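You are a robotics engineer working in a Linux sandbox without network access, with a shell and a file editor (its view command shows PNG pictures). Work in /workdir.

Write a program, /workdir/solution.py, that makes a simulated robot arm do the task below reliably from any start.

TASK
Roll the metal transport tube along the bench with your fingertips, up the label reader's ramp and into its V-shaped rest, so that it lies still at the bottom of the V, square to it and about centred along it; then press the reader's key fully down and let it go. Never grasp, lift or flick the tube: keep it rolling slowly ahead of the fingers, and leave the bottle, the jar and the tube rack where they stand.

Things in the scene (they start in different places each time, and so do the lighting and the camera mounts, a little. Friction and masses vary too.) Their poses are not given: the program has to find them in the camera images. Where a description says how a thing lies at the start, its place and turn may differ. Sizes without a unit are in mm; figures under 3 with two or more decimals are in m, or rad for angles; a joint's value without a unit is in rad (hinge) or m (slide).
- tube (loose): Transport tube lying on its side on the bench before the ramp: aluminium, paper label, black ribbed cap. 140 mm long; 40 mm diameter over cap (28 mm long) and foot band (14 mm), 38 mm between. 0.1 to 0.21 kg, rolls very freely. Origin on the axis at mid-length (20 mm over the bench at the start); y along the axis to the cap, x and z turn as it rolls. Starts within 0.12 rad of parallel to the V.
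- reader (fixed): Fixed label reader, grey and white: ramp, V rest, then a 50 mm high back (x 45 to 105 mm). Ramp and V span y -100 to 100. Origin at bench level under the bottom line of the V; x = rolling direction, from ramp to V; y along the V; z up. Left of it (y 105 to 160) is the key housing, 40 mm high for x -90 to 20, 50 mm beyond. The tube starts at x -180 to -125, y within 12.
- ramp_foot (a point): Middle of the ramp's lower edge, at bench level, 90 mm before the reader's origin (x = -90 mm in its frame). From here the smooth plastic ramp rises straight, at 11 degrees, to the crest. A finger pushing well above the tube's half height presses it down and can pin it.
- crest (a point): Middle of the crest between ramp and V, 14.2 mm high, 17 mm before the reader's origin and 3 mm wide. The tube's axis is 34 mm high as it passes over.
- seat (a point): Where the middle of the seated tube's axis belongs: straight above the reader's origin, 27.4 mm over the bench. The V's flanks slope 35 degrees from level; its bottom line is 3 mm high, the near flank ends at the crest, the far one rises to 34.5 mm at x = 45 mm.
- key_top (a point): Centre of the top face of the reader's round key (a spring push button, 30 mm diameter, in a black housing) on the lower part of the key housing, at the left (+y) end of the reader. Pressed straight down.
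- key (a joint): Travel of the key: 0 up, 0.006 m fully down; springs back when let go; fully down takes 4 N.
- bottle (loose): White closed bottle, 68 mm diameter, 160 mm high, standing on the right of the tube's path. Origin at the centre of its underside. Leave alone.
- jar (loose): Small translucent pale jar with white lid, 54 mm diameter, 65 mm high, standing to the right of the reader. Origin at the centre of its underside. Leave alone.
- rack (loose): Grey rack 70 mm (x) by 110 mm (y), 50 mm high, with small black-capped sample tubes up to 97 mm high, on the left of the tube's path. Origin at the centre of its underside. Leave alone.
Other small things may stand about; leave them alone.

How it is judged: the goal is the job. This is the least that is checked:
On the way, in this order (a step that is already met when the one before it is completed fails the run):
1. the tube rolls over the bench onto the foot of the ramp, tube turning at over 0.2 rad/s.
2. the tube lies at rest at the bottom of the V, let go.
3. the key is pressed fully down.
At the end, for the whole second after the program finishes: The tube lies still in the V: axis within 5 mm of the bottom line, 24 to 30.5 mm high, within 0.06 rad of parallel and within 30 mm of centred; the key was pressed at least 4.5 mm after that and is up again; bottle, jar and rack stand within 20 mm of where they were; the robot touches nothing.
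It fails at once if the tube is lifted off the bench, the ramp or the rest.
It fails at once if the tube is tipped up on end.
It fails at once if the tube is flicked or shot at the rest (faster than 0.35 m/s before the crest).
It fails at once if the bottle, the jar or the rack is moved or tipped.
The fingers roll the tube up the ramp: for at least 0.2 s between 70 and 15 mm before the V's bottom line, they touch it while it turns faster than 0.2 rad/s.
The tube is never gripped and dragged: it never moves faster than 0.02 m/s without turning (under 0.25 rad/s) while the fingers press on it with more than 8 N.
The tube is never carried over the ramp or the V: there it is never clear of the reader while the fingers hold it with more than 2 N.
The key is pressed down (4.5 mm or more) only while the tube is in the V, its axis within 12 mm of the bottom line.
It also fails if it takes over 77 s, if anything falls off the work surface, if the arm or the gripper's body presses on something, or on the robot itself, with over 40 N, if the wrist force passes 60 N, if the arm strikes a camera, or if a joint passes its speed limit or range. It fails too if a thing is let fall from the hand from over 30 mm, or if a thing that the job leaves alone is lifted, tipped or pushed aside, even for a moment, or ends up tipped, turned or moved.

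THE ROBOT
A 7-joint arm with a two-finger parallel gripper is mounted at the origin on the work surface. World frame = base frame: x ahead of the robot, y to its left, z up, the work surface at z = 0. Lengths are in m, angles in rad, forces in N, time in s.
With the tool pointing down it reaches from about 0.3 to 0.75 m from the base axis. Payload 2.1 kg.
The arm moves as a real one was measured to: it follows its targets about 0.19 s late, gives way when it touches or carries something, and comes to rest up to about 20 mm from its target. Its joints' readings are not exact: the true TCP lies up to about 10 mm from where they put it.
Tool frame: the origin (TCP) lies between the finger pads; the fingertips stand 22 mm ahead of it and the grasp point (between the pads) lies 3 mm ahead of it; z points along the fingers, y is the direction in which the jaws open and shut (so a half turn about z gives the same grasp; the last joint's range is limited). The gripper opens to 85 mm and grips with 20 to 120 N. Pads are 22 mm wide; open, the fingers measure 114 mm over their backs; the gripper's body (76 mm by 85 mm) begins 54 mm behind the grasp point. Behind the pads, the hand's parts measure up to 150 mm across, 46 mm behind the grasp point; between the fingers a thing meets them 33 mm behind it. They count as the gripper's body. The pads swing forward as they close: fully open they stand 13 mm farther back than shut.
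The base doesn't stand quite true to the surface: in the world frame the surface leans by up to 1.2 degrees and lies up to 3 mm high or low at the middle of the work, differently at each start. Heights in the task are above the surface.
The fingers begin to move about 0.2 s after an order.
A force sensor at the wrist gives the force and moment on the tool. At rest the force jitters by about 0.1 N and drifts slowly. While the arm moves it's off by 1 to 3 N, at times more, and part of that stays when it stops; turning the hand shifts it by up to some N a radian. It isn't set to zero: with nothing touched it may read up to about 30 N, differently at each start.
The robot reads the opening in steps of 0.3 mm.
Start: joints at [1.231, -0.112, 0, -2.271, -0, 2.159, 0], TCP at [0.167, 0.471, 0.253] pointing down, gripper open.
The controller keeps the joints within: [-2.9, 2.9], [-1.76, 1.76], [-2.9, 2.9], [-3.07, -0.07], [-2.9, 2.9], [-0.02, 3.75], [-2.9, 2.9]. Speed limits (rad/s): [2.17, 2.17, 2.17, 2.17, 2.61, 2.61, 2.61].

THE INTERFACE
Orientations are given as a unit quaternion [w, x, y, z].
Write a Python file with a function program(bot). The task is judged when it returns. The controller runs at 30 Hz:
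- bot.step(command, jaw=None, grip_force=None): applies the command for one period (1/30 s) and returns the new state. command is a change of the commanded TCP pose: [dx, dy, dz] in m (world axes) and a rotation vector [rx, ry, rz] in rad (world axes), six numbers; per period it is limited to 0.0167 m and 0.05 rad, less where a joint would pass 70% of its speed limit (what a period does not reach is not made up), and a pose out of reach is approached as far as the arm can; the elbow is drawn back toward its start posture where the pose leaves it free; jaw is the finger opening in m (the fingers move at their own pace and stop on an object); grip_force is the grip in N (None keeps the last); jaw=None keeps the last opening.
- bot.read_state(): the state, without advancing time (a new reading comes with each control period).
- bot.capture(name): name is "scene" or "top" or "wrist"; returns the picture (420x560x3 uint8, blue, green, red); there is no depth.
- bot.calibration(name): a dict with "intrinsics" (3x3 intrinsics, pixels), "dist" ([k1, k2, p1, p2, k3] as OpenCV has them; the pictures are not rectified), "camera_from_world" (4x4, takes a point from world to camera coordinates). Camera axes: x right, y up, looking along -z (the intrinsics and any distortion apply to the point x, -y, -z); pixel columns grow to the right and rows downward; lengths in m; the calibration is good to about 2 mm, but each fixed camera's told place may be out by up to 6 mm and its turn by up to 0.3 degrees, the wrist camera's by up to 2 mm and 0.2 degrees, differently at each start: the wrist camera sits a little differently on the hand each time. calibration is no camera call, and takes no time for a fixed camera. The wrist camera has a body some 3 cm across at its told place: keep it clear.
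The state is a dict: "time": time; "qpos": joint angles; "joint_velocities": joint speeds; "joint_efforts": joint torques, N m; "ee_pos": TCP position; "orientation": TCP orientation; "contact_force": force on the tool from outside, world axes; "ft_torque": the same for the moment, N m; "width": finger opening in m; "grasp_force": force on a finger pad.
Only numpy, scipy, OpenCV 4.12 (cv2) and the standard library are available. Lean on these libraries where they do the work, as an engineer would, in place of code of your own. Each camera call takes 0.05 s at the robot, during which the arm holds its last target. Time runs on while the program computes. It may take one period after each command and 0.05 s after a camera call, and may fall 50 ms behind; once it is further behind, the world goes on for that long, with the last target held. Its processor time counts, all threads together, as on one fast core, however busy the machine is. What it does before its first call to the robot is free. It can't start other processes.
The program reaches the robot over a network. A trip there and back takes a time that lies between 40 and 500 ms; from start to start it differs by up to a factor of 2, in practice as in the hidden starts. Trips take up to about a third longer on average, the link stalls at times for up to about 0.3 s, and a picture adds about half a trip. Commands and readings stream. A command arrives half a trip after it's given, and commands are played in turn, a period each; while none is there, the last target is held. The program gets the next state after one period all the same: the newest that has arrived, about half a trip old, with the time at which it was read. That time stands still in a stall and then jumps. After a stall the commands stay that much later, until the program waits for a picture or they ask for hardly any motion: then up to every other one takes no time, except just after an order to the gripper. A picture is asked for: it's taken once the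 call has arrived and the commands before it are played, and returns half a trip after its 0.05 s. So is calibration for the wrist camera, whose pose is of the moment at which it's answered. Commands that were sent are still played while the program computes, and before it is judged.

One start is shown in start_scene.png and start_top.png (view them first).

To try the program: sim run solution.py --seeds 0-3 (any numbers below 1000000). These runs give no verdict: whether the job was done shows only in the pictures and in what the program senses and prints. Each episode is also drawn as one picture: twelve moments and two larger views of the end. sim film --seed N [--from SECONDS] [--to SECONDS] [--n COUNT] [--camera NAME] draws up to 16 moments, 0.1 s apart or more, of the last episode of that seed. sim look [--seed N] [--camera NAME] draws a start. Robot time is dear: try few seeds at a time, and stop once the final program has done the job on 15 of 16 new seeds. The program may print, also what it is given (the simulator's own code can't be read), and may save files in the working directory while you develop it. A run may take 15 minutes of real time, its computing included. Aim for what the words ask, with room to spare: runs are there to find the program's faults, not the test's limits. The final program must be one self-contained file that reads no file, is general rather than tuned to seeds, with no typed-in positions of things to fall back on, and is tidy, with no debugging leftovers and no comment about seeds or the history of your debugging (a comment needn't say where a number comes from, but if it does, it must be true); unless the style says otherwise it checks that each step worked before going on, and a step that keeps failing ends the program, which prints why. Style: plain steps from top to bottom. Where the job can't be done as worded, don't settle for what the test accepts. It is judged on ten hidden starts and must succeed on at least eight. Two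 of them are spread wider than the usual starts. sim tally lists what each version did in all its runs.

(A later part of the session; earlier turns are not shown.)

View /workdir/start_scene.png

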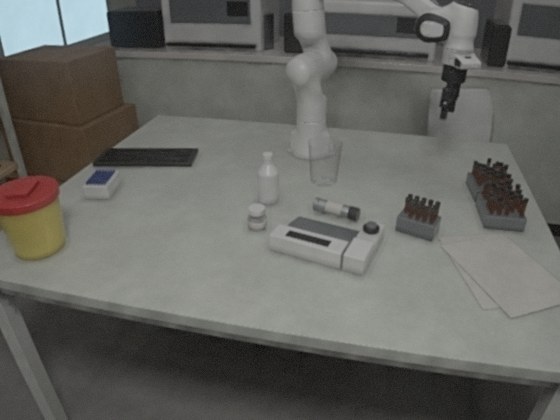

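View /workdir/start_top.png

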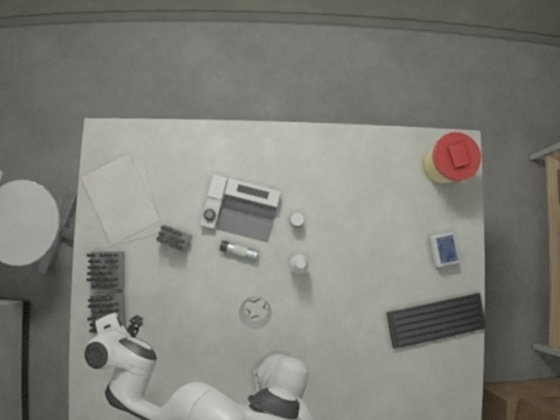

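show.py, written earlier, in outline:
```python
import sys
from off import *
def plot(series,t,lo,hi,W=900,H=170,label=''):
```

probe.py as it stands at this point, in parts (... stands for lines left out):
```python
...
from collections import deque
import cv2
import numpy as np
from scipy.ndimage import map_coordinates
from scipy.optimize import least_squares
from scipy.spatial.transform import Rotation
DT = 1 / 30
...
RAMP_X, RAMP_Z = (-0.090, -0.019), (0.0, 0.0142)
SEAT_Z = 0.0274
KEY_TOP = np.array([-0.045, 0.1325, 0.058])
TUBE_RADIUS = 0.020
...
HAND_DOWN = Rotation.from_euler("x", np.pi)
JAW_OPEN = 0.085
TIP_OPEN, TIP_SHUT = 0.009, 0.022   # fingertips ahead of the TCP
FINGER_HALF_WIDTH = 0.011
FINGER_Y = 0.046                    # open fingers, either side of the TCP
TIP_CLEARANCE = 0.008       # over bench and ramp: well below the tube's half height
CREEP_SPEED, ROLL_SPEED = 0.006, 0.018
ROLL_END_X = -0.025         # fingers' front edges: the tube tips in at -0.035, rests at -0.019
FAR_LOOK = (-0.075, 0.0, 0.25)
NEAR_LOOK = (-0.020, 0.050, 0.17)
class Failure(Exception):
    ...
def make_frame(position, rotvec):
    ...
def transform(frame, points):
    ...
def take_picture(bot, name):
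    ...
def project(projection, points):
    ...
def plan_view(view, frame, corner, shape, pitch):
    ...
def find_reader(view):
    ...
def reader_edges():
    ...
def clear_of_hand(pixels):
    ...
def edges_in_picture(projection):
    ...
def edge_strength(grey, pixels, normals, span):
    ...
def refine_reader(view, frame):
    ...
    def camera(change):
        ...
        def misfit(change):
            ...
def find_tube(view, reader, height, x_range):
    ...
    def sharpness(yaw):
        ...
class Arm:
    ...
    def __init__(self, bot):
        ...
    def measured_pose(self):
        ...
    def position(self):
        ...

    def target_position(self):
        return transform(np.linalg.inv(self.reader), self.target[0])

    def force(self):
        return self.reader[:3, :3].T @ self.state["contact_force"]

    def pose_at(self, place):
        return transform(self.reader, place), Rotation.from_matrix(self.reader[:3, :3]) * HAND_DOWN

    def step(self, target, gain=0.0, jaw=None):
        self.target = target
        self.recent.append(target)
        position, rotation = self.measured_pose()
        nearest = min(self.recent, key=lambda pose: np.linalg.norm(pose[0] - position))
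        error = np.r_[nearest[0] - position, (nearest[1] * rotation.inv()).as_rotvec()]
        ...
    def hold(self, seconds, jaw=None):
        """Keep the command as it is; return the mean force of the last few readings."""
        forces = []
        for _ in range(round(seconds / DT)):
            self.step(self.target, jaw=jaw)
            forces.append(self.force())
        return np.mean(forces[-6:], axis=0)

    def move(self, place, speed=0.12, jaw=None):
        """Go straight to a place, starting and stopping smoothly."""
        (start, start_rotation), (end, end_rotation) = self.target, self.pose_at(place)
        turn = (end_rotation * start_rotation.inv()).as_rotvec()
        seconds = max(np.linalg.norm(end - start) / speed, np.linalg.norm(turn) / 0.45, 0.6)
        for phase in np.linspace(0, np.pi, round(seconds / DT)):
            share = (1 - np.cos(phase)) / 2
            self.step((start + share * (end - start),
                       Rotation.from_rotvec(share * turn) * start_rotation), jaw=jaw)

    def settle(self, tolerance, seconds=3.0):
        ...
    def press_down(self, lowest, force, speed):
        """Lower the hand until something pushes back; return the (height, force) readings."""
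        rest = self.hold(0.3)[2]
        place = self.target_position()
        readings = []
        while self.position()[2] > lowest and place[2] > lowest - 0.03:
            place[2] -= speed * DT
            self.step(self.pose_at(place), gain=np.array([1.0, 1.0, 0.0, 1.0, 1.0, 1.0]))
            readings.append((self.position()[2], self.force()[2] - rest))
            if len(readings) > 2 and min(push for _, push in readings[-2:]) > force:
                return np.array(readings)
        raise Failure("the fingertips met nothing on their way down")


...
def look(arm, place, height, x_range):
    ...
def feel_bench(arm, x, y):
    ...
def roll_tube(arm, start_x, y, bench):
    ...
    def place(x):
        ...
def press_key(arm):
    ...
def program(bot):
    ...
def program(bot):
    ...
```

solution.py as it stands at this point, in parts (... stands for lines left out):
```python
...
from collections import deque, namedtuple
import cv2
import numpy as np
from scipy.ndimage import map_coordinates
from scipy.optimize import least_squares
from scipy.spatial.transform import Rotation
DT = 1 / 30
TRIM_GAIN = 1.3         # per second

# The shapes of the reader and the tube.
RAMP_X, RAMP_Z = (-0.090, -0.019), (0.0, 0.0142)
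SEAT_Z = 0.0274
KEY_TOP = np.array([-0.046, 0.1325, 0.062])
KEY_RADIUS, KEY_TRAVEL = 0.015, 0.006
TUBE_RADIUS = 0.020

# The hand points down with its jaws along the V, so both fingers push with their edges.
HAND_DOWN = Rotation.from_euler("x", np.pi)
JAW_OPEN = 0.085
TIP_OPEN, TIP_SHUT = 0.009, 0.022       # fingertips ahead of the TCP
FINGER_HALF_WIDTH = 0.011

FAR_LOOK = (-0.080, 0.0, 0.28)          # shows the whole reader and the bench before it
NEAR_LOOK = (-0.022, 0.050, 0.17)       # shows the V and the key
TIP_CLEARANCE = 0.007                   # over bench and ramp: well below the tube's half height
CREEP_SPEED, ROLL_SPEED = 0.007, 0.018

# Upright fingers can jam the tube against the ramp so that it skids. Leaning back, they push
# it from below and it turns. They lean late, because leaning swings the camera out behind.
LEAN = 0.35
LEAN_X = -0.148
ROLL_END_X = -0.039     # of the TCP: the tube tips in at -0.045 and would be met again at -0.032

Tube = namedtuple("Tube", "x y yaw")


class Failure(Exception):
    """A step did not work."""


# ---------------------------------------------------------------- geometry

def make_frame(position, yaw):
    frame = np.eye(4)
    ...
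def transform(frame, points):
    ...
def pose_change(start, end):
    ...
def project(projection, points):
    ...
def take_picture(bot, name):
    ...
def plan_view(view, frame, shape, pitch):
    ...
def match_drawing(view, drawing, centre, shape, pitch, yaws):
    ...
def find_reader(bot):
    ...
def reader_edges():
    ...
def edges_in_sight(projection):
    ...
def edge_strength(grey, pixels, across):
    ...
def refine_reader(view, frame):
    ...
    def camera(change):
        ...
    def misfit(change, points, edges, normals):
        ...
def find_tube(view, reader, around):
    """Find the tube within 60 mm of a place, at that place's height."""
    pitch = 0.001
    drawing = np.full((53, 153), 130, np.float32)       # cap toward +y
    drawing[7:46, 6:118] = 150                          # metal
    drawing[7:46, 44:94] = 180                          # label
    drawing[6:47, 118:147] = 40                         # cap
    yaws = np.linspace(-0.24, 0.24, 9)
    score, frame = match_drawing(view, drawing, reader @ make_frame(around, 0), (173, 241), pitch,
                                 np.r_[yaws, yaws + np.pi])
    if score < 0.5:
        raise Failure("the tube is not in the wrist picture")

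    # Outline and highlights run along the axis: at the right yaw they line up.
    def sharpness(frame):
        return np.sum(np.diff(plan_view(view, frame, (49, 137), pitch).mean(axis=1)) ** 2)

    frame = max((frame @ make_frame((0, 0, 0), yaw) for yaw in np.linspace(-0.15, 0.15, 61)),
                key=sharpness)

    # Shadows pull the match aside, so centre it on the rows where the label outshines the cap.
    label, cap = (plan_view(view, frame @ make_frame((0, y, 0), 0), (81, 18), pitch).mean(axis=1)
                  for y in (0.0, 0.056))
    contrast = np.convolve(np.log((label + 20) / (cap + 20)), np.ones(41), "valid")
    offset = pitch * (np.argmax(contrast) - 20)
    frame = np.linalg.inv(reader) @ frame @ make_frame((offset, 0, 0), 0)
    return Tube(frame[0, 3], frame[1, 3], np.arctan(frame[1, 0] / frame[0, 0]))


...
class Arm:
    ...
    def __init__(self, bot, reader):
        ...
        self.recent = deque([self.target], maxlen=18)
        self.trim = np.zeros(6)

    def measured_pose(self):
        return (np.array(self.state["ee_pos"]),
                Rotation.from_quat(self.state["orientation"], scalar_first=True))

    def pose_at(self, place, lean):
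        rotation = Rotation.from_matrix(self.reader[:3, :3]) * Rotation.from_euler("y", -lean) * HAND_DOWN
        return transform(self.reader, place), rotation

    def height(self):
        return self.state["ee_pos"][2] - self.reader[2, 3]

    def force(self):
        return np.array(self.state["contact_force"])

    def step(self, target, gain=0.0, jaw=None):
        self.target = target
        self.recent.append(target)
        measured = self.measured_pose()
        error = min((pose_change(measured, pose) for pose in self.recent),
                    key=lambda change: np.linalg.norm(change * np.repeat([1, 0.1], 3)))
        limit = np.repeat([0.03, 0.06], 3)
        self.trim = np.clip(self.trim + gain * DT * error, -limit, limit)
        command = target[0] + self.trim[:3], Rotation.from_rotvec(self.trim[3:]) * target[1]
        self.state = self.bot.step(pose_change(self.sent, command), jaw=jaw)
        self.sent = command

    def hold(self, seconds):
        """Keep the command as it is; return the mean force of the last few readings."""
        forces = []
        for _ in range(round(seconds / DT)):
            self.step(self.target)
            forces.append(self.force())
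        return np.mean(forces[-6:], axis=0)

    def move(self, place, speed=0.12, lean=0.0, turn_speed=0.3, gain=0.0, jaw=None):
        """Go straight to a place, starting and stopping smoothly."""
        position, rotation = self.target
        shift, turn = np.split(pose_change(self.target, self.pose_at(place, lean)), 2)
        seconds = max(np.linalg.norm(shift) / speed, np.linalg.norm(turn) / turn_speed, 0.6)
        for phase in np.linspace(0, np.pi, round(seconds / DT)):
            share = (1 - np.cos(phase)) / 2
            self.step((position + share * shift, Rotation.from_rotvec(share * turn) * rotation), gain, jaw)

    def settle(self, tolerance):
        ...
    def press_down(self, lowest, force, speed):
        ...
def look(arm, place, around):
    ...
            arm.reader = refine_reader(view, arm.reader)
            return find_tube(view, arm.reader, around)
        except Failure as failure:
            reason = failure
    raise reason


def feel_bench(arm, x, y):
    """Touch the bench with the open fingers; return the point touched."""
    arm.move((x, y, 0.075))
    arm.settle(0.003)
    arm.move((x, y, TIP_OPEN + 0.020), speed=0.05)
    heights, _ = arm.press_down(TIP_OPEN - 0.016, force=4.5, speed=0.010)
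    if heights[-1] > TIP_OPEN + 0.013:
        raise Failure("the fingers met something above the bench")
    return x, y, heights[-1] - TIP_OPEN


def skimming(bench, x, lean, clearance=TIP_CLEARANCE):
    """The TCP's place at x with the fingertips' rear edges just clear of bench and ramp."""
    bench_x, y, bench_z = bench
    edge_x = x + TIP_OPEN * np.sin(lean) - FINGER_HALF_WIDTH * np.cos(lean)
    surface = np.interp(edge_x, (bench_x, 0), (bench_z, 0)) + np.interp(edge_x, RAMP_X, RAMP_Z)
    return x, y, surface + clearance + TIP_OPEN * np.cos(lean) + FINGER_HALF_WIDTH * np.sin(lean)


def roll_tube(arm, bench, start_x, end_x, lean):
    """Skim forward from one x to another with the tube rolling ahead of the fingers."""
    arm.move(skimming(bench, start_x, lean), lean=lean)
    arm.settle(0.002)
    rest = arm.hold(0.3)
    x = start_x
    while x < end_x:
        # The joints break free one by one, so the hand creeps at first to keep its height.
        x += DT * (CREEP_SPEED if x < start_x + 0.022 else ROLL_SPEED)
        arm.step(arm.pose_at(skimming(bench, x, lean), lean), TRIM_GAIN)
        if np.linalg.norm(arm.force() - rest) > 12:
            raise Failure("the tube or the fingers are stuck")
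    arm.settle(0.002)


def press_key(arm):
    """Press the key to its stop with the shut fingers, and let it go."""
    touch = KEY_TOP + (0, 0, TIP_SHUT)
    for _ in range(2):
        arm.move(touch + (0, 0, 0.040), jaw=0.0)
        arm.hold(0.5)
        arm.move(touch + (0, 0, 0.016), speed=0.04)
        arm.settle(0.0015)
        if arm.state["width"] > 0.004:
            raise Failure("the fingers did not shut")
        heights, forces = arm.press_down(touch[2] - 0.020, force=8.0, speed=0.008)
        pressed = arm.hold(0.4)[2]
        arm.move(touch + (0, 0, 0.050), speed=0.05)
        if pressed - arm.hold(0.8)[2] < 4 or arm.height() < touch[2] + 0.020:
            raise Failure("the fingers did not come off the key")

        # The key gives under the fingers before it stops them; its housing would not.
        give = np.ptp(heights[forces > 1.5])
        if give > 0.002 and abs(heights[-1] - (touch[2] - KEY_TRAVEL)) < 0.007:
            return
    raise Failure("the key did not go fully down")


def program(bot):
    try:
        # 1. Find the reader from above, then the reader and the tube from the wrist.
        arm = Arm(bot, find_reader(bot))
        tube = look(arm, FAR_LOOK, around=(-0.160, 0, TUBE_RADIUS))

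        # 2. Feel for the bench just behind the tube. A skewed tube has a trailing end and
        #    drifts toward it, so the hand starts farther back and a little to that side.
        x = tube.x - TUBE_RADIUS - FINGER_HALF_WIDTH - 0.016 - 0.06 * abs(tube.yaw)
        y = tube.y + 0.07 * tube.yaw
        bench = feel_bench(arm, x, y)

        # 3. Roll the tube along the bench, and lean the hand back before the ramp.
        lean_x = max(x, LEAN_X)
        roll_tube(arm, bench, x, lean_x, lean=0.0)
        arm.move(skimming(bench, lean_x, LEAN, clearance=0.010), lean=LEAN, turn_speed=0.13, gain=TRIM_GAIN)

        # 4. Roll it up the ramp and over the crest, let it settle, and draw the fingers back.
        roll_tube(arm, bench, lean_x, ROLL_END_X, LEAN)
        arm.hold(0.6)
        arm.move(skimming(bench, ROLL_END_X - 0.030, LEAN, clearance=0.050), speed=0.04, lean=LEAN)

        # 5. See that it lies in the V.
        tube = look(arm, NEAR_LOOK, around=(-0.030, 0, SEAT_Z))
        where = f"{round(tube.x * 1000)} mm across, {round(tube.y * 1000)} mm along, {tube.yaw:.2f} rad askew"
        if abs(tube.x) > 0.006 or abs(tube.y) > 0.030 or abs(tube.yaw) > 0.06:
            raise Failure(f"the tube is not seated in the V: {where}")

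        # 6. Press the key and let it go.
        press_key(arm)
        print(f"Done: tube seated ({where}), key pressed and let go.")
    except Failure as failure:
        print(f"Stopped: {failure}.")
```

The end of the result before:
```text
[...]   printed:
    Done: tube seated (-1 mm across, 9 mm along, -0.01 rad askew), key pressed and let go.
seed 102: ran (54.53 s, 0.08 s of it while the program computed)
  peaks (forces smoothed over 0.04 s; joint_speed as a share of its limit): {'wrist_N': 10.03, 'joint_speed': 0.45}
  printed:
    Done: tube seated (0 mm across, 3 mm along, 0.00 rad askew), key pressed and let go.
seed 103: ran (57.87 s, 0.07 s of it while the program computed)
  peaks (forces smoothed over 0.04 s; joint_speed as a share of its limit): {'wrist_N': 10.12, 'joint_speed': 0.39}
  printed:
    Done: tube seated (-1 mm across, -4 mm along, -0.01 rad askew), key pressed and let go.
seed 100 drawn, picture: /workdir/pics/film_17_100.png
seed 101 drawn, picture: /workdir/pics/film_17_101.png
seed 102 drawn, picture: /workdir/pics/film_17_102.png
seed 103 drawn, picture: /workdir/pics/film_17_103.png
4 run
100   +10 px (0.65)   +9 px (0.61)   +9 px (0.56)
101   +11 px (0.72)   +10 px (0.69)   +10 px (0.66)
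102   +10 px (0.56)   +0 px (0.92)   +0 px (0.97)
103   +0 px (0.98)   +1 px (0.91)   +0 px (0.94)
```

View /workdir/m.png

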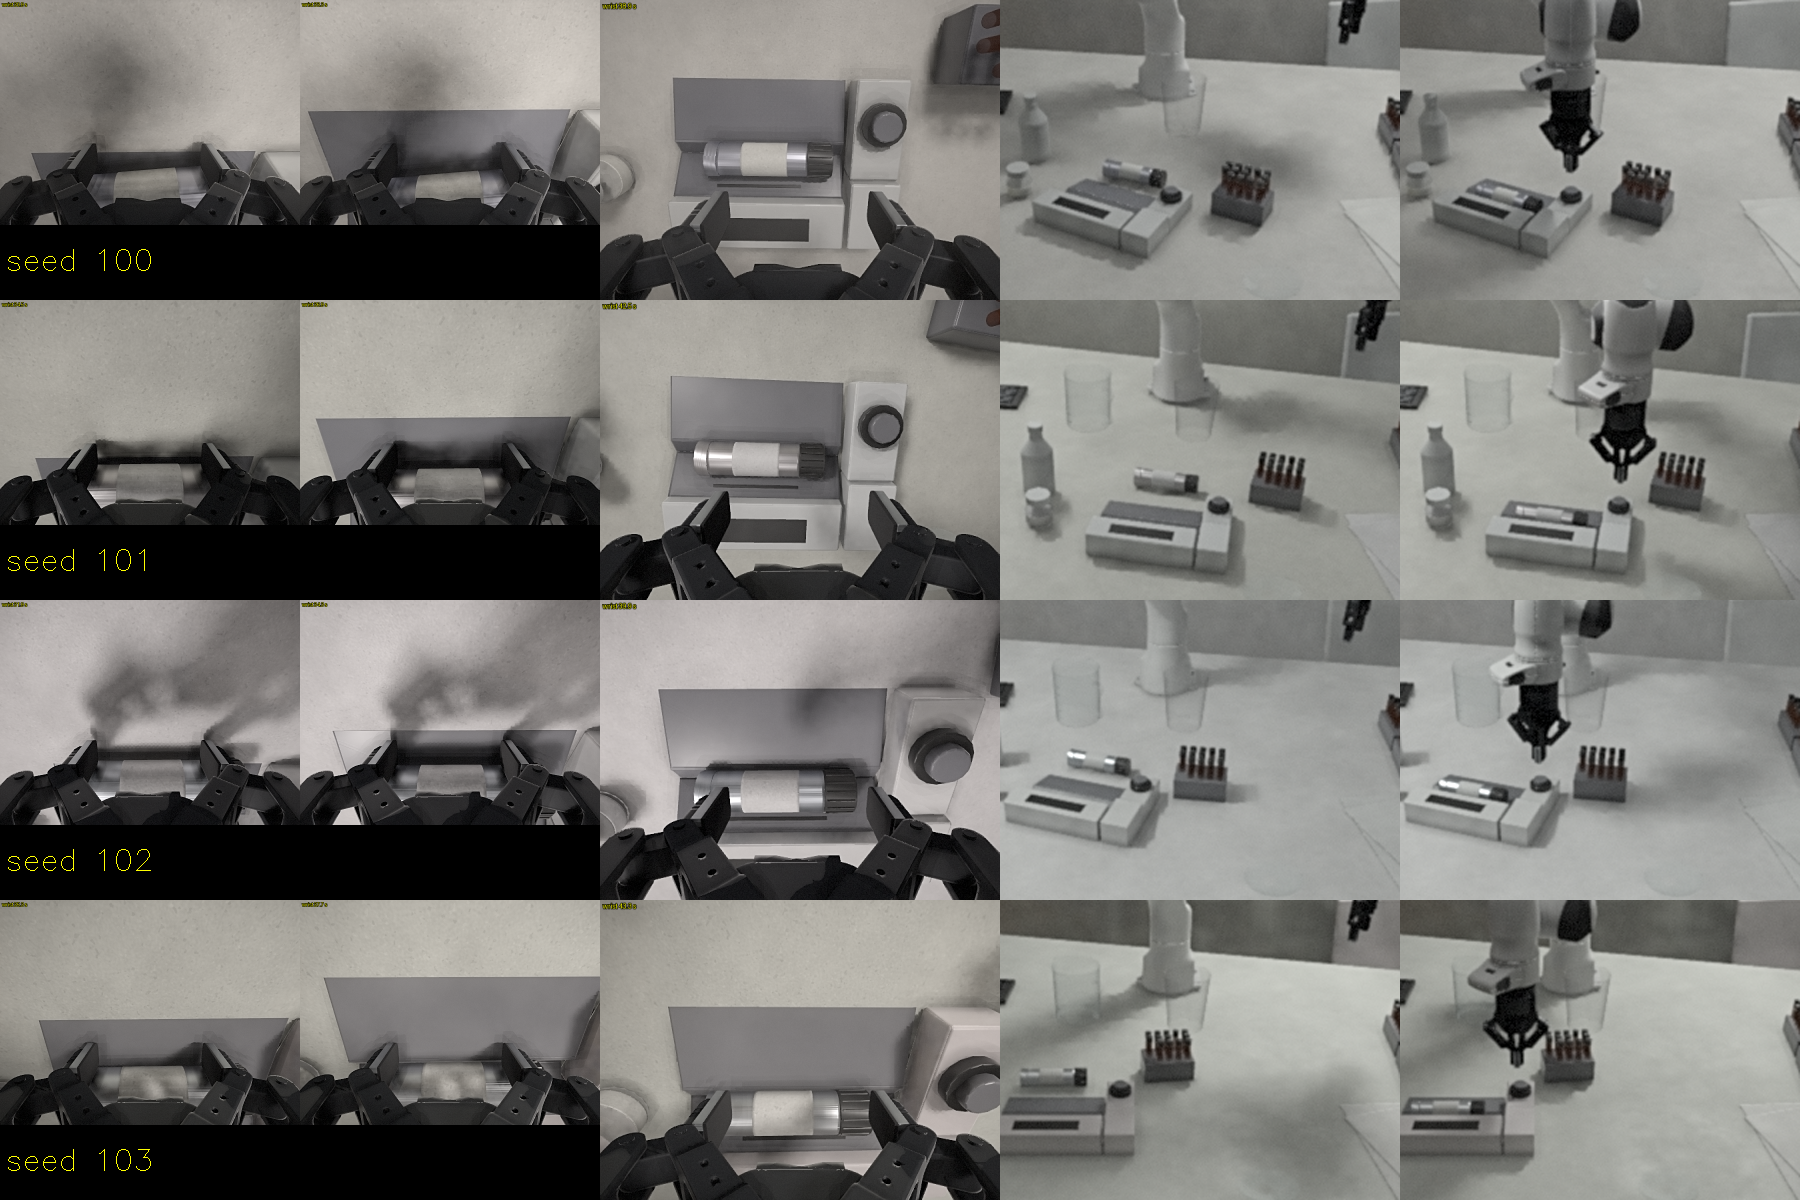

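```bash
cd /workdir; cat > close.py <<'E'
import sys,subprocess,os,cv2,numpy as np
def film(seed,t0,t1,cam):
    f=subprocess.run(f'sim film --seed {seed} --from {t0:.2f} --to {t1:.2f} --n 2 --camera {cam}',shell=True,capture_output=True,text=True).stdout.split()[-1]
    im=cv2.imread(f,0); os.remove(f); return im[:,:600],im[:,600:]
cols=[]
for a in sys.argv[1:]:
    s,t=a.split(':'); t=float(t); o=[]
    for im in film(s,t,t+.2,'wrist')+film(s,t+.4,t+.6,'wrist'):
        im=im[315:410,225:375].astype(np.float32); h=cv2.GaussianBlur(im,(0,0),.8)-cv2.GaussianBlur(im,(0,0),4)
        o.append(cv2.resize(128+h*22,None,fx=3,fy=3,interpolation=cv2.INTER_CUBIC))
    cols.append(np.vstack(o))
cv2.imwrite('m.png',np.clip(np.hstack(cols),0,255).astype(np.uint8))
E
python close.py 102:33.2 102:34.4 103:33.5 103:35.2
```

View /workdir/m.png

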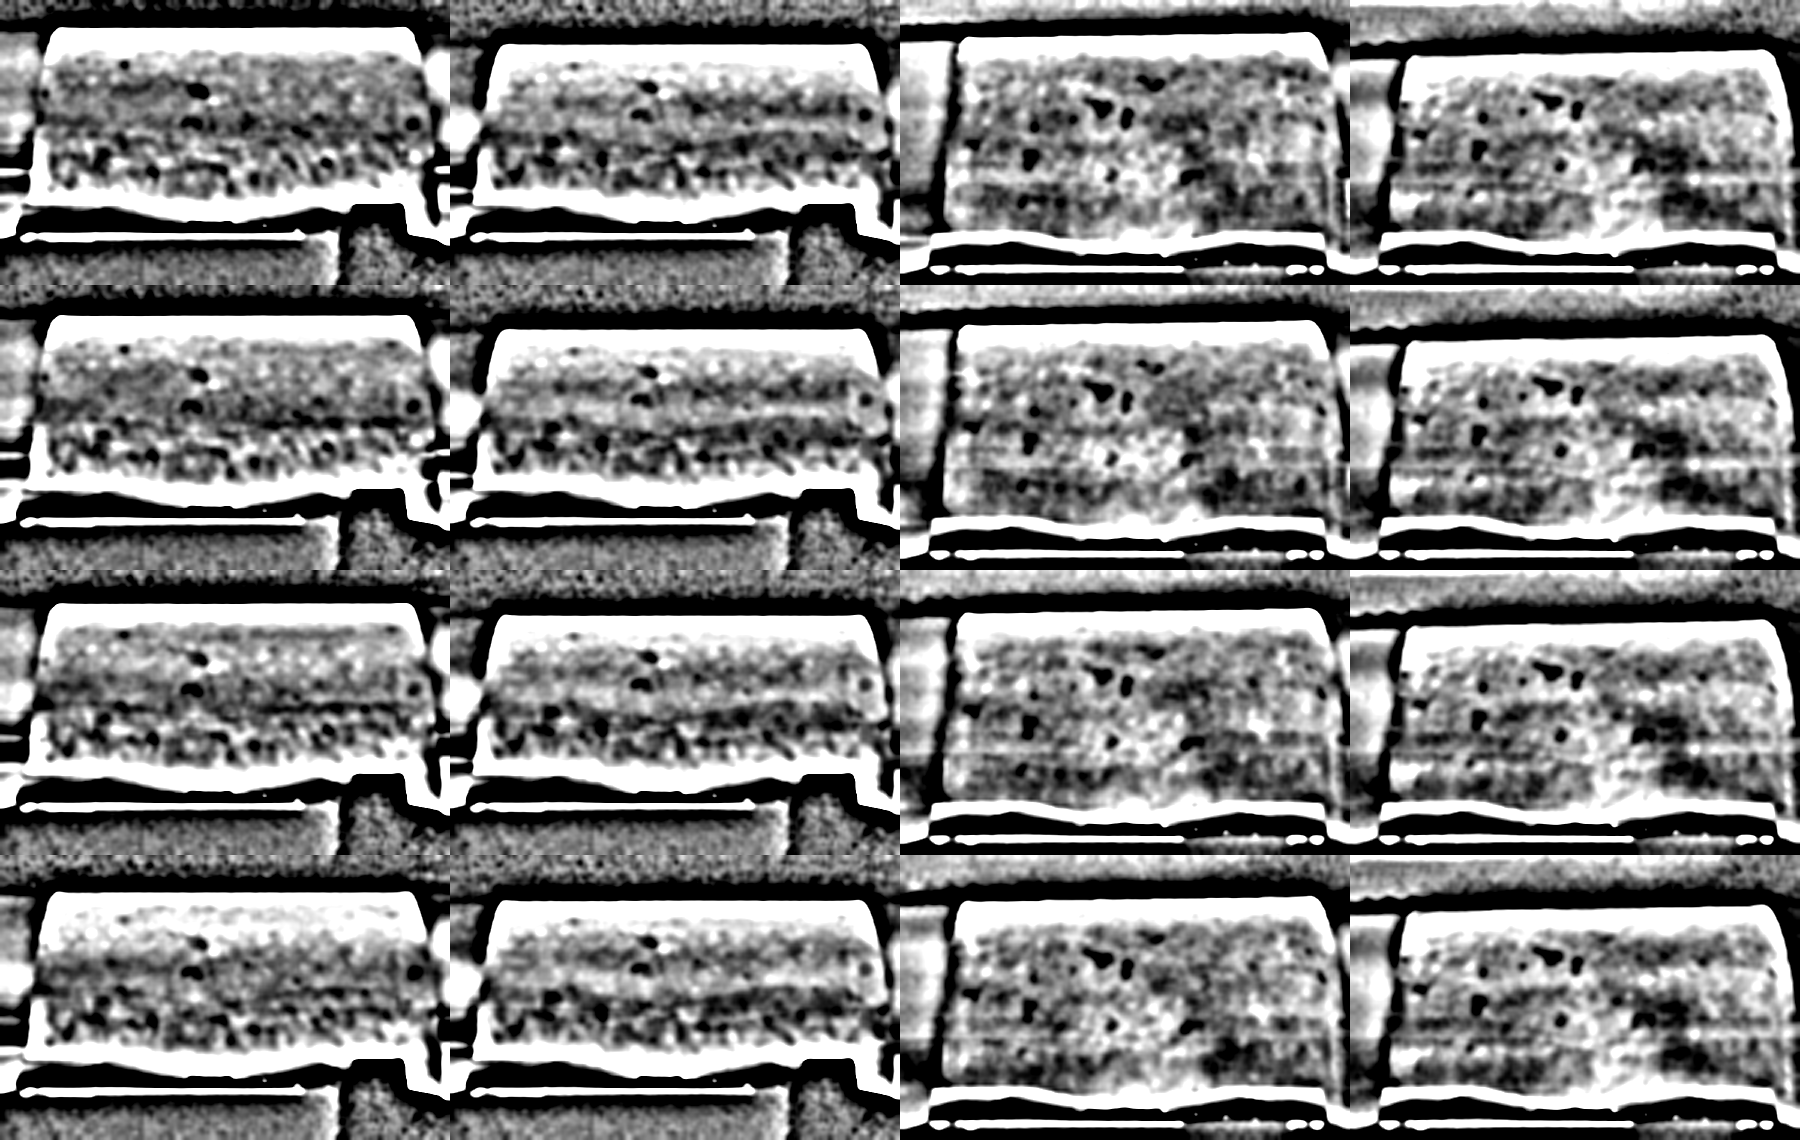

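```bash
cd /workdir; python -c "
from show import *
r=load('d/r364_582.pkl'); a=r['m']['press_key'][1]
print([(round(s[0]['time']-r['t'][a],2),round(s[0]['width']*1e3,1)) for s in r['steps'][a:a+50]])"
cp solution.py lean.py; cat > exp.txt <<'E'

def program(bot):
    arm = Arm(bot, find_reader(bot))
    tube = look(arm, FAR_LOOK, around=(-0.160, 0, TUBE_RADIUS))
    x = tube.x - TUBE_RADIUS - FINGER_HALF_WIDTH - 0.016 - 0.06 * abs(tube.yaw)
    y = tube.y + 0.07 * tube.yaw - 0.007
    arm.step(arm.target, jaw=0.024)
    global TIP_OPEN
    TIP_OPEN = 0.022
    bench = feel_bench(arm, x, y)
    arm.step(arm.target, jaw=0.060)
    roll_tube(arm, bench, x, -0.105, 0.0)
    t0 = arm.state['time']; print('dither from', t0)
    x = -0.105; n = 0
    while x < -0.040:
        x += DT * 0.012; half = 10 if x < -0.072 else 7
        jaw = (0.024 if (n // half) % 2 == 0 else 0.060) if n % half == 0 else None; n += 1
        arm.step(arm.pose_at(skimming(bench, x, 0), 0), TRIM_GAIN, jaw)
    arm.step(arm.target, jaw=0.060); arm.settle(0.002); arm.hold(.6)
    arm.move(skimming(bench, -0.07, 0, clearance=0.050), speed=0.04)
    print(look(arm, NEAR_LOOK, around=(-0.030, 0, SEAT_Z)))
E
cat solution.py exp.txt wrap.txt > dev.py; sim run dev.py --seeds 103
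```

```text
[(np.float64(0.0), 84.9), (np.float64(0.03), 84.9), (np.float64(0.07), 84.9), (np.float64(0.1), 84.9), (np.float64(0.13), 84.9), (np.float64(0.17), 84.9), (np.float64(0.2), 84.9), (np.float64(0.23), 84.9), (np.float64(0.27), 84.9), (np.float64(0.3), 84.6), (np.float64(0.32), 81.6), (np.float64(0.37), 76.0), (np.float64(0.4), 71.7), (np.float64(0.42), 68.1), (np.float64(0.47), 62.2), (np.float64(0.5), 57.2), (np.float64(0.53), 52.3), (np.float64(0.57), 47.4), (np.float64(0.6), 42.1), (np.float64(0.63), 36.8), (np.float64(0.67), 31.6), (np.float64(0.7), 26.3), (np.float64(0.73), 21.1), (np.float64(0.77), 15.8), (np.float64(0.8), 10.5), (np.float64(0.83), 5.6), (np.float64(0.86), 1.6), (np.float64(0.9), 0.0), (np.float64(0.93), 0.0), (np.float64(0.97), 0.0), (np.float64(1.0), 0.0), (np.float64(1.02), 0.0), (np.float64(1.07), 0.0), (np.float64(1.1), 0.0), (np.float64(1.13), 0.0), (np.float64(1.17), 0.0), (np.float64(1.2), 0.0), (np.float64(1.23), 0.0), (np.float64(1.27), 0.0), (np.float64(1.3), 0.0), (np.float64(1.33), 0.0), (np.float64(1.37), 0.0), (np.float64(1.4), 0.0), (np.float64(1.43), 0.0), (np.float64(1.47), 0.0), (np.float64(1.49), 0.0), (np.float64(1.53), 0.0), (np.float64(1.57), 0.0), (np.float64(1.6), 0.0), (np.float64(1.63), 0.0)]
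seed 103: ran (38.17 s, 0.12 s of it while the program computed)
  peaks (forces smoothed over 0.04 s; joint_speed as a share of its limit): {'wrist_N': 6.74, 'joint_speed': 0.19}
  printed:
    dither from 23.9083
    Tube(x=np.float64(-0.00029024090773211103), y=np.float64(-0.005671794341165215), yaw=np.float64(1.158301885589588e-16))
    d/r556_439.pkl
seed 103 drawn, picture: /workdir/pics/film_18_103.png
1 run
```

```bash
cd /workdir; cat > p2.py <<'E'
from show import *
cols=[]
for f in sys.argv[1:]:
    r=load(f); t,p,F=r['t'],r['p'],r['f']; w=np.array([s[0]['width'] for s in r['steps']])*1e3
    a=r['m']['feel_bench'][2]; a+=np.argmax(p[a:,0]>-150); b=a+np.argmax(p[a:,2]>60); sl=slice(a,b)
    W=1800//len(sys.argv[1:])
    cols.append(np.vstack([plot([p[sl,0]],t[sl],-160,0,W,label=f),plot([p[sl,2]],t[sl],10,50,W,label='z'),plot([w[sl]],t[sl],0,80,W,label='jaw'),plot(list((F[sl]-F[a:a+15].mean(0)).T),t[sl],-3,3,W,H=400,label='F')]))
cv2.imwrite('m2.png',np.hstack(cols))
E
python p2.py d/r556_439.pkl; python close.py 103:22.3 103:25 103:26.3 103:28
```

View /workdir/m2.png

View /workdir/m.png

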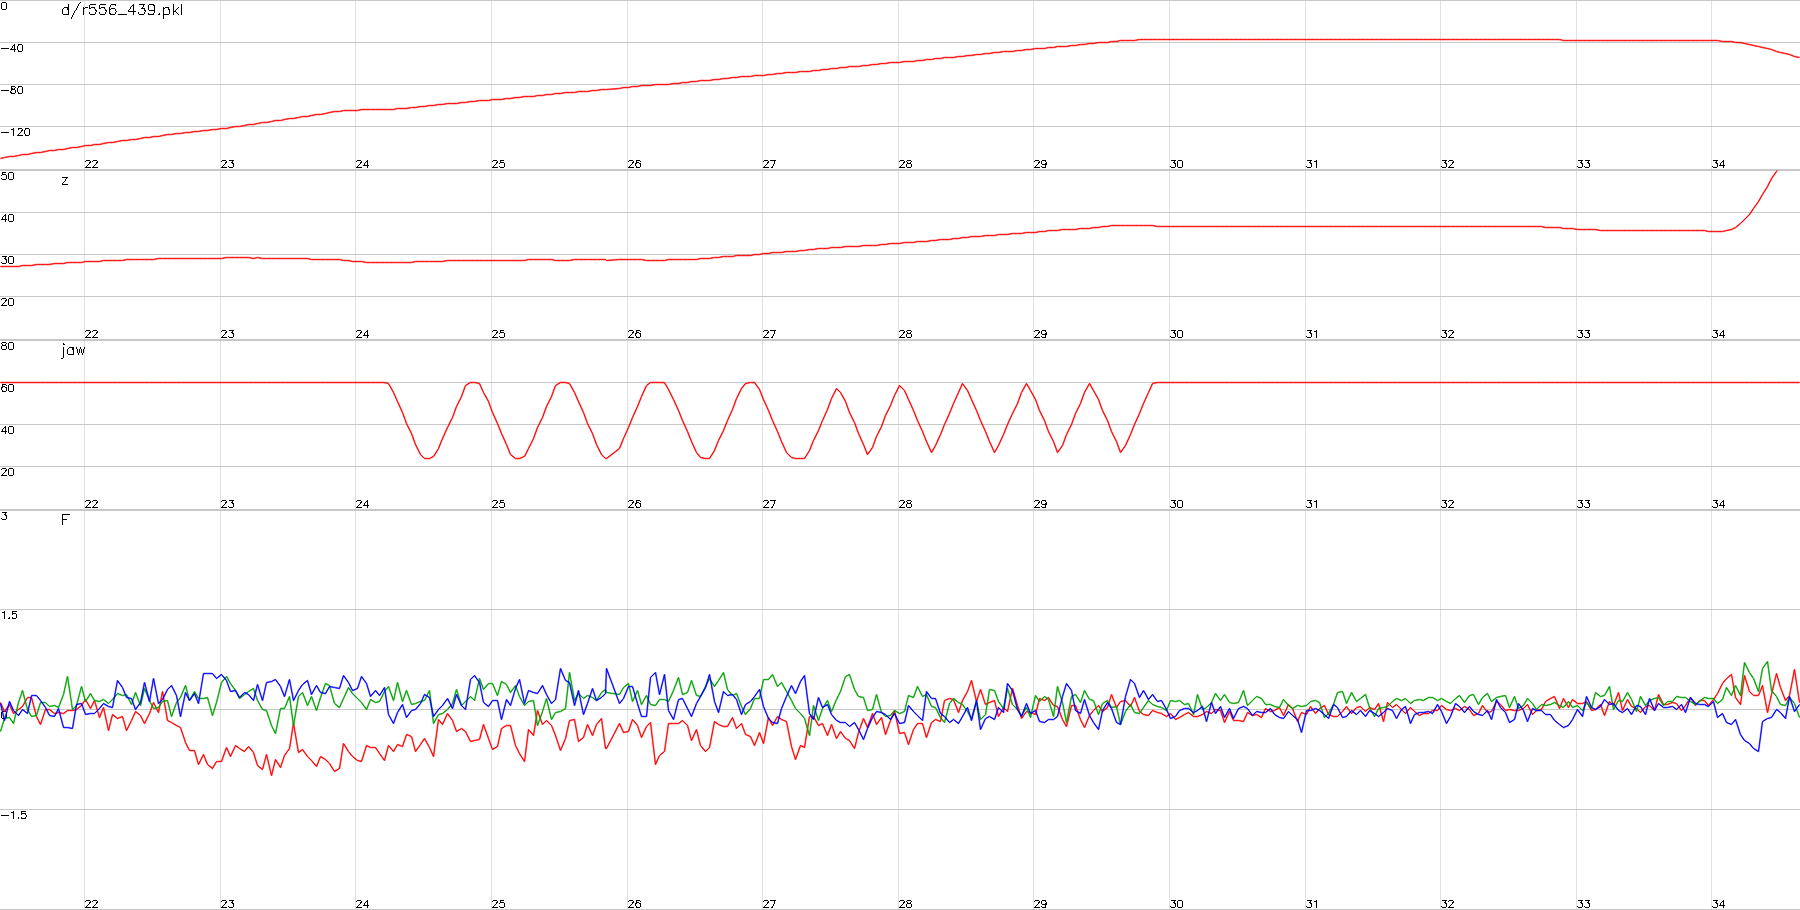

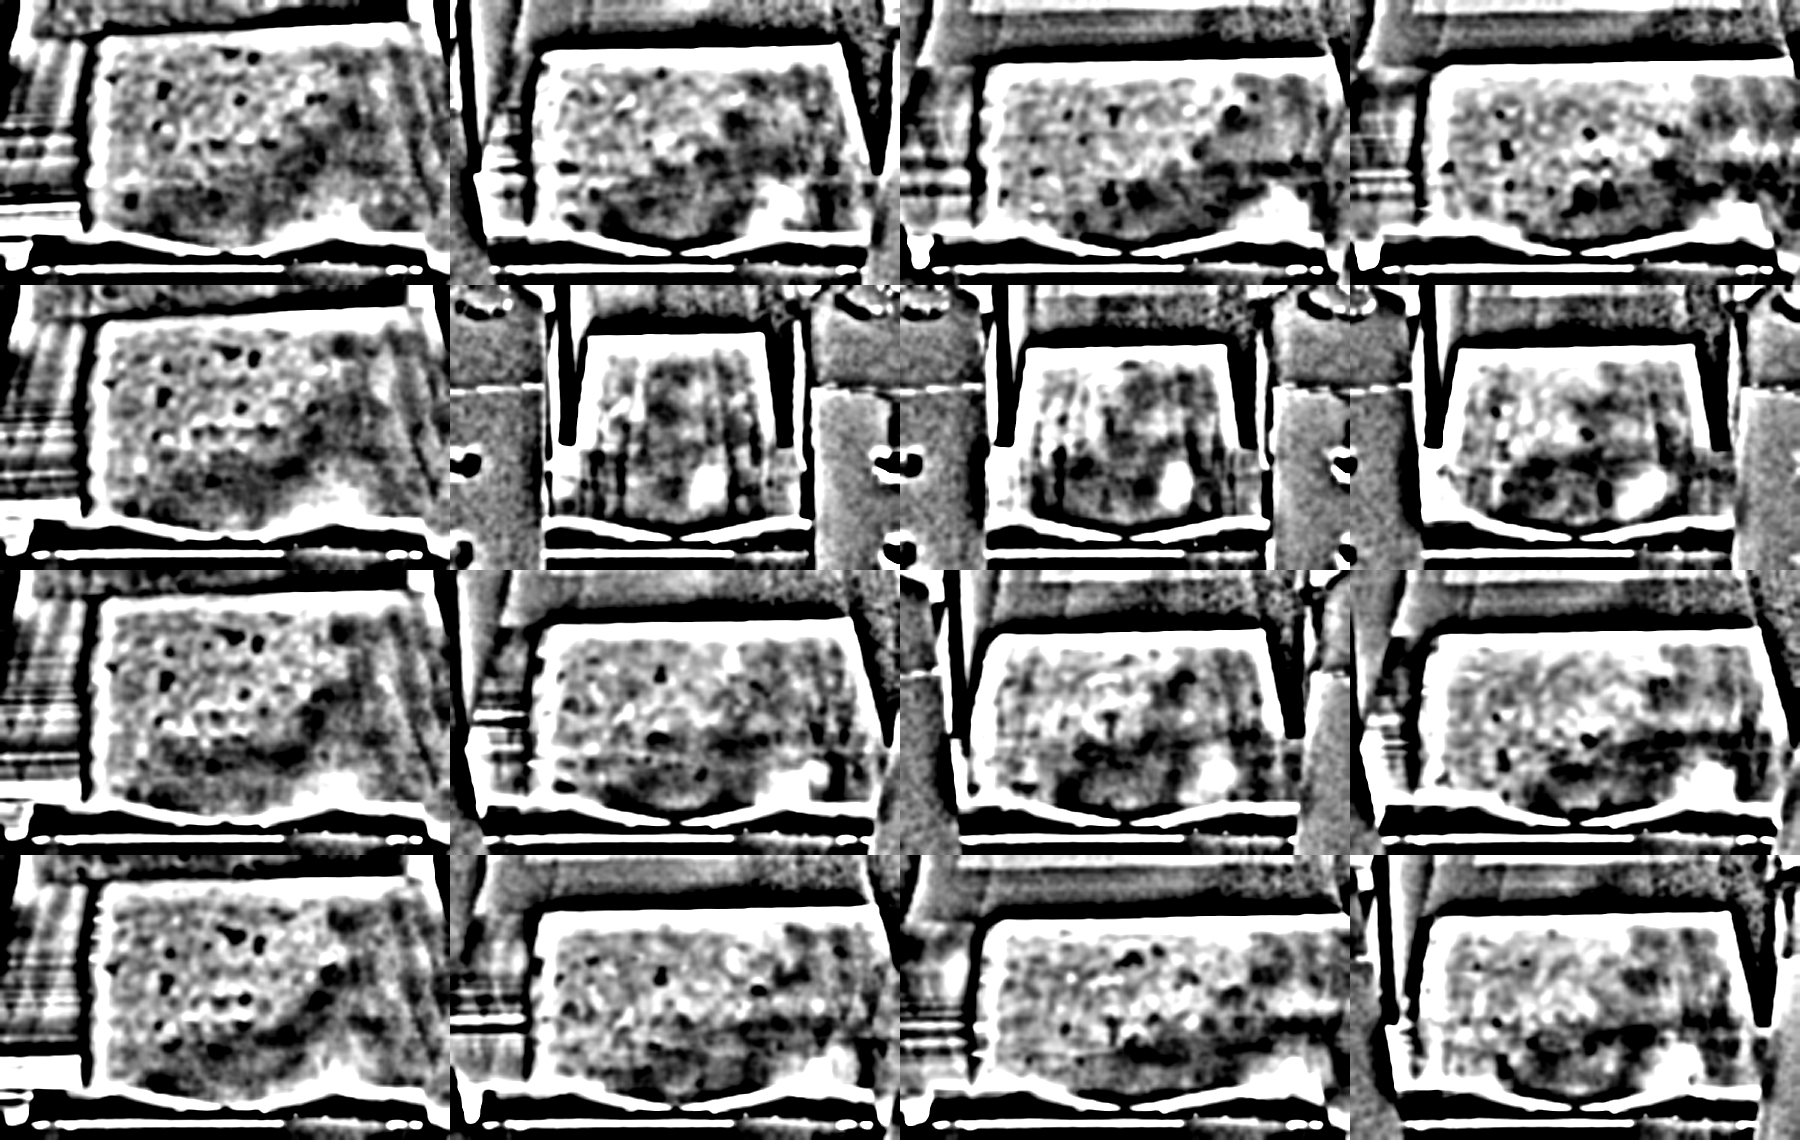

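```bash
cd /workdir; python - <<'E'
s=open('solution.py').read()
def rep(a,b):
    global s
    assert s.count(a)==1,a
    s=s.replace(a,b)
def span(a,b,c):
    global s
    i=s.index(a); j=s.index(b,i); s=s[:i]+c+s[j:]
span("TUBE_RADIUS = 0.020","class Failure",'''TUBE_RADIUS = 0.020
BODY_OFFSET = 0.007     # the smooth body's middle lies this far from the tube's, away from the cap

# The hand points down with its jaws along the V, so both fingers push with their edges.
HAND_DOWN = Rotation.from_euler("x", np.pi)
JAW_OPEN = 0.085
TIP_LENGTH = 0.022                      # shut or nearly shut fingertips, ahead of the TCP
FINGER_HALF_WIDTH = 0.011

FAR_LOOK = (-0.080, 0.0, 0.28)          # shows the whole reader and the bench before it
NEAR_LOOK = (-0.022, 0.050, 0.17)       # shows the V and the key
TIP_CLEARANCE = 0.006                   # over bench and ramp: well below the tube's half height
CREEP_SPEED, ROLL_SPEED = 0.007, 0.014
ROLL_END_X = -0.038     # of the TCP: the tube tips in at -0.046 and would be met again at -0.030

# Still pads can brake the tube's spin so that it skids up the smooth ramp. So the jaws stroke
# in and out while they push: their friction then acts along the tube, where it cancels.
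STROKE_NARROW, STROKE_WIDE = 0.012, 0.062
STROKE_STEPS = 9

Tube = namedtuple("Tube", "x y yaw cap_side")


''')
rep("np.arctan(frame[1, 0] / frame[0, 0]))","np.arctan(frame[1, 0] / frame[0, 0]), np.sign(frame[1, 1]))")
span("    def pose_at","    def height",'''    def pose_at(self, place):
        return transform(self.reader, place), Rotation.from_matrix(self.reader[:3, :3]) * HAND_DOWN

''')
rep('''                    key=lambda change: np.linalg.norm(change * np.repeat([1, 0.1], 3)))''','''                    key=lambda change: np.linalg.norm(change[:3]))''')
rep("speed=0.12, lean=0.0, turn_speed=0.3, gain=0.0, jaw=None","speed=0.12, jaw=None")
rep("self.pose_at(place, lean)","self.pose_at(place)")
rep("/ turn_speed","/ 0.35")
rep("* rotation), gain, jaw)","* rotation), jaw=jaw)")
span("def feel_bench","def press_key",'''def feel_bench(arm, x, y):
    """Touch the bench with the fingertips at their longest; return the point touched."""
    arm.move((x, y, 0.085), jaw=STROKE_NARROW)
    arm.settle(0.003)
    arm.move((x, y, TIP_LENGTH + 0.020), speed=0.05)
    heights, _ = arm.press_down(TIP_LENGTH - 0.016, force=4.5, speed=0.010)
    if heights[-1] > TIP_LENGTH + 0.013:
        raise Failure("the fingers met something above the bench")
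    return x, y, heights[-1] - TIP_LENGTH


def roll_tube(arm, bench):
    """Skim from the touched point over bench and ramp until the tube has tipped over the crest."""
    start_x, y, bench_z = bench

    def place(x):
        floor = np.interp(x, (start_x, 0), (bench_z, 0))    # the bench is not quite level
        ramp = np.interp(x + FINGER_HALF_WIDTH, RAMP_X, RAMP_Z)
        return np.array([x, y, floor + ramp + TIP_CLEARANCE + TIP_LENGTH])

    arm.move(place(start_x))
    arm.settle(0.002)
    rest = arm.hold(0.3)

    # The joints break free one by one, so the hand creeps at first to keep its height.
    creep = np.arange(start_x, start_x + 0.022, CREEP_SPEED * DT)
    for count, x in enumerate(np.r_[creep, np.arange(creep[-1], ROLL_END_X, ROLL_SPEED * DT)]):
        jaw = STROKE_NARROW if count // STROKE_STEPS % 2 else STROKE_WIDE
        arm.step(arm.pose_at(place(x)), TRIM_GAIN, jaw)
        if np.linalg.norm(arm.force() - rest) > 12:
            raise Failure("the tube or the fingers are stuck")

    # Spread the fingers to bring a trailing end over as well, then draw them back.
    arm.step(arm.target, jaw=STROKE_WIDE)
    arm.settle(0.002)
    arm.hold(0.8)
    arm.move(place(ROLL_END_X) + (-0.030, 0, 0.045), speed=0.04)


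''')
s=s.replace("TIP_SHUT","TIP_LENGTH")
span("        # 2. Feel","        tube = look(arm, NEAR",'''        # 2. Feel for the bench just behind the tube's body. A skewed tube has a trailing end
        #    and drifts toward it, so the hand starts farther back and a little to that side.
        x = tube.x - TUBE_RADIUS - FINGER_HALF_WIDTH - 0.016 - 0.04 * abs(tube.yaw)
        y = tube.y - BODY_OFFSET * tube.cap_side + 0.07 * tube.yaw
        bench = feel_bench(arm, x, y)

        # 3. Roll the tube into the V.
        roll_tube(arm, bench)

        # 4. See that it lies there.
''')
rep("# 6. Press","# 5. Press")
open('solution.py','w').write(s)
t=open('show.py').read()
import re
t=re.sub(r"    if 'feel_bench' in r\['m'\].*\n","    if 'feel_bench' in r['m']: b=np.array(r['m']['feel_bench'][3])*1e3; p=r['p']; r['clr']=p[:,2]-22-np.interp(p[:,0],(b[0],0),(b[2],0))-np.interp(p[:,0]+11,(-90,-19),(0,14.2))\n",t)
open('show.py','w').write(t)
E
grep -n -i "lean\|TIP_OPEN" solution.py; cat solution.py wrap.txt > dev.py; sim run dev.py --seeds 102,6,100 | tee o2.txt; F=$(grep -o 'd/r.*pkl' o2.txt); python stat.py_ $F; python p2.py $F
```

View /workdir/m2.png

```text
seed 102: ran (47.37 s, 0.05 s of it while the program computed)
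  peaks (forces smoothed over 0.04 s; joint_speed as a share of its limit): {'wrist_N': 10.97, 'joint_speed': 0.23}
  printed:
    Done: tube seated (-1 mm across, 2 mm along, 0.00 rad askew), key pressed and let go.
    d/r766_501.pkl
seed 6: ran (45.97 s, 0.14 s of it while the program computed)
  peaks (forces smoothed over 0.04 s; joint_speed as a share of its limit): {'wrist_N': 10.72, 'joint_speed': 0.21}
  printed:
    Done: tube seated (0 mm across, -1 mm along, -0.00 rad askew), key pressed and let go.
    d/r364_582.pkl
seed 100: ran (44.63 s, 0.07 s of it while the program computed)
  peaks (forces smoothed over 0.04 s; joint_speed as a share of its limit): {'wrist_N': 9.47, 'joint_speed': 0.24}
  printed:
    Done: tube seated (0 mm across, 16 mm along, -0.01 rad askew), key pressed and let go.
    d/r282_324.pkl
seed 6 drawn, picture: /workdir/pics/film_21_6.png
seed 100 drawn, picture: /workdir/pics/film_21_100.png
seed 102 drawn, picture: /workdir/pics/film_21_102.png
3 run
r766_501 pics 3 tube [-143.9    0.6    5.  1000. ] -> [  -1.1    1.9    0.  1000. ] bench 3.8 clr 5.6..11.7 end -39.3 release -51.7 vmax 19 Framp [-5.  0.] Fend [-0.  0.] key n1 bottom 83.0 give 5.8
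r364_582 pics 3 tube [-128.5    6.9  -90.  1000. ] -> [  -0.   -1.   -0. 1000.] bench 3.2 clr 5.2..11.6 end -38.1 release -57.2 vmax 17 Framp [-3. -1.] Fend [ 2. -2.] key n1 bottom 79.0 give 5.4
r282_324 pics 3 tube [-128.6    6.1   85.  1000. ] -> [   0.    16.3  -15.  1000. ] bench 3.1 clr 5.7..11.9 end -38.5 release -61.7 vmax 18 Framp [-4.  1.] Fend [3. 1.] key n1 bottom 79.2 give 5.9
```

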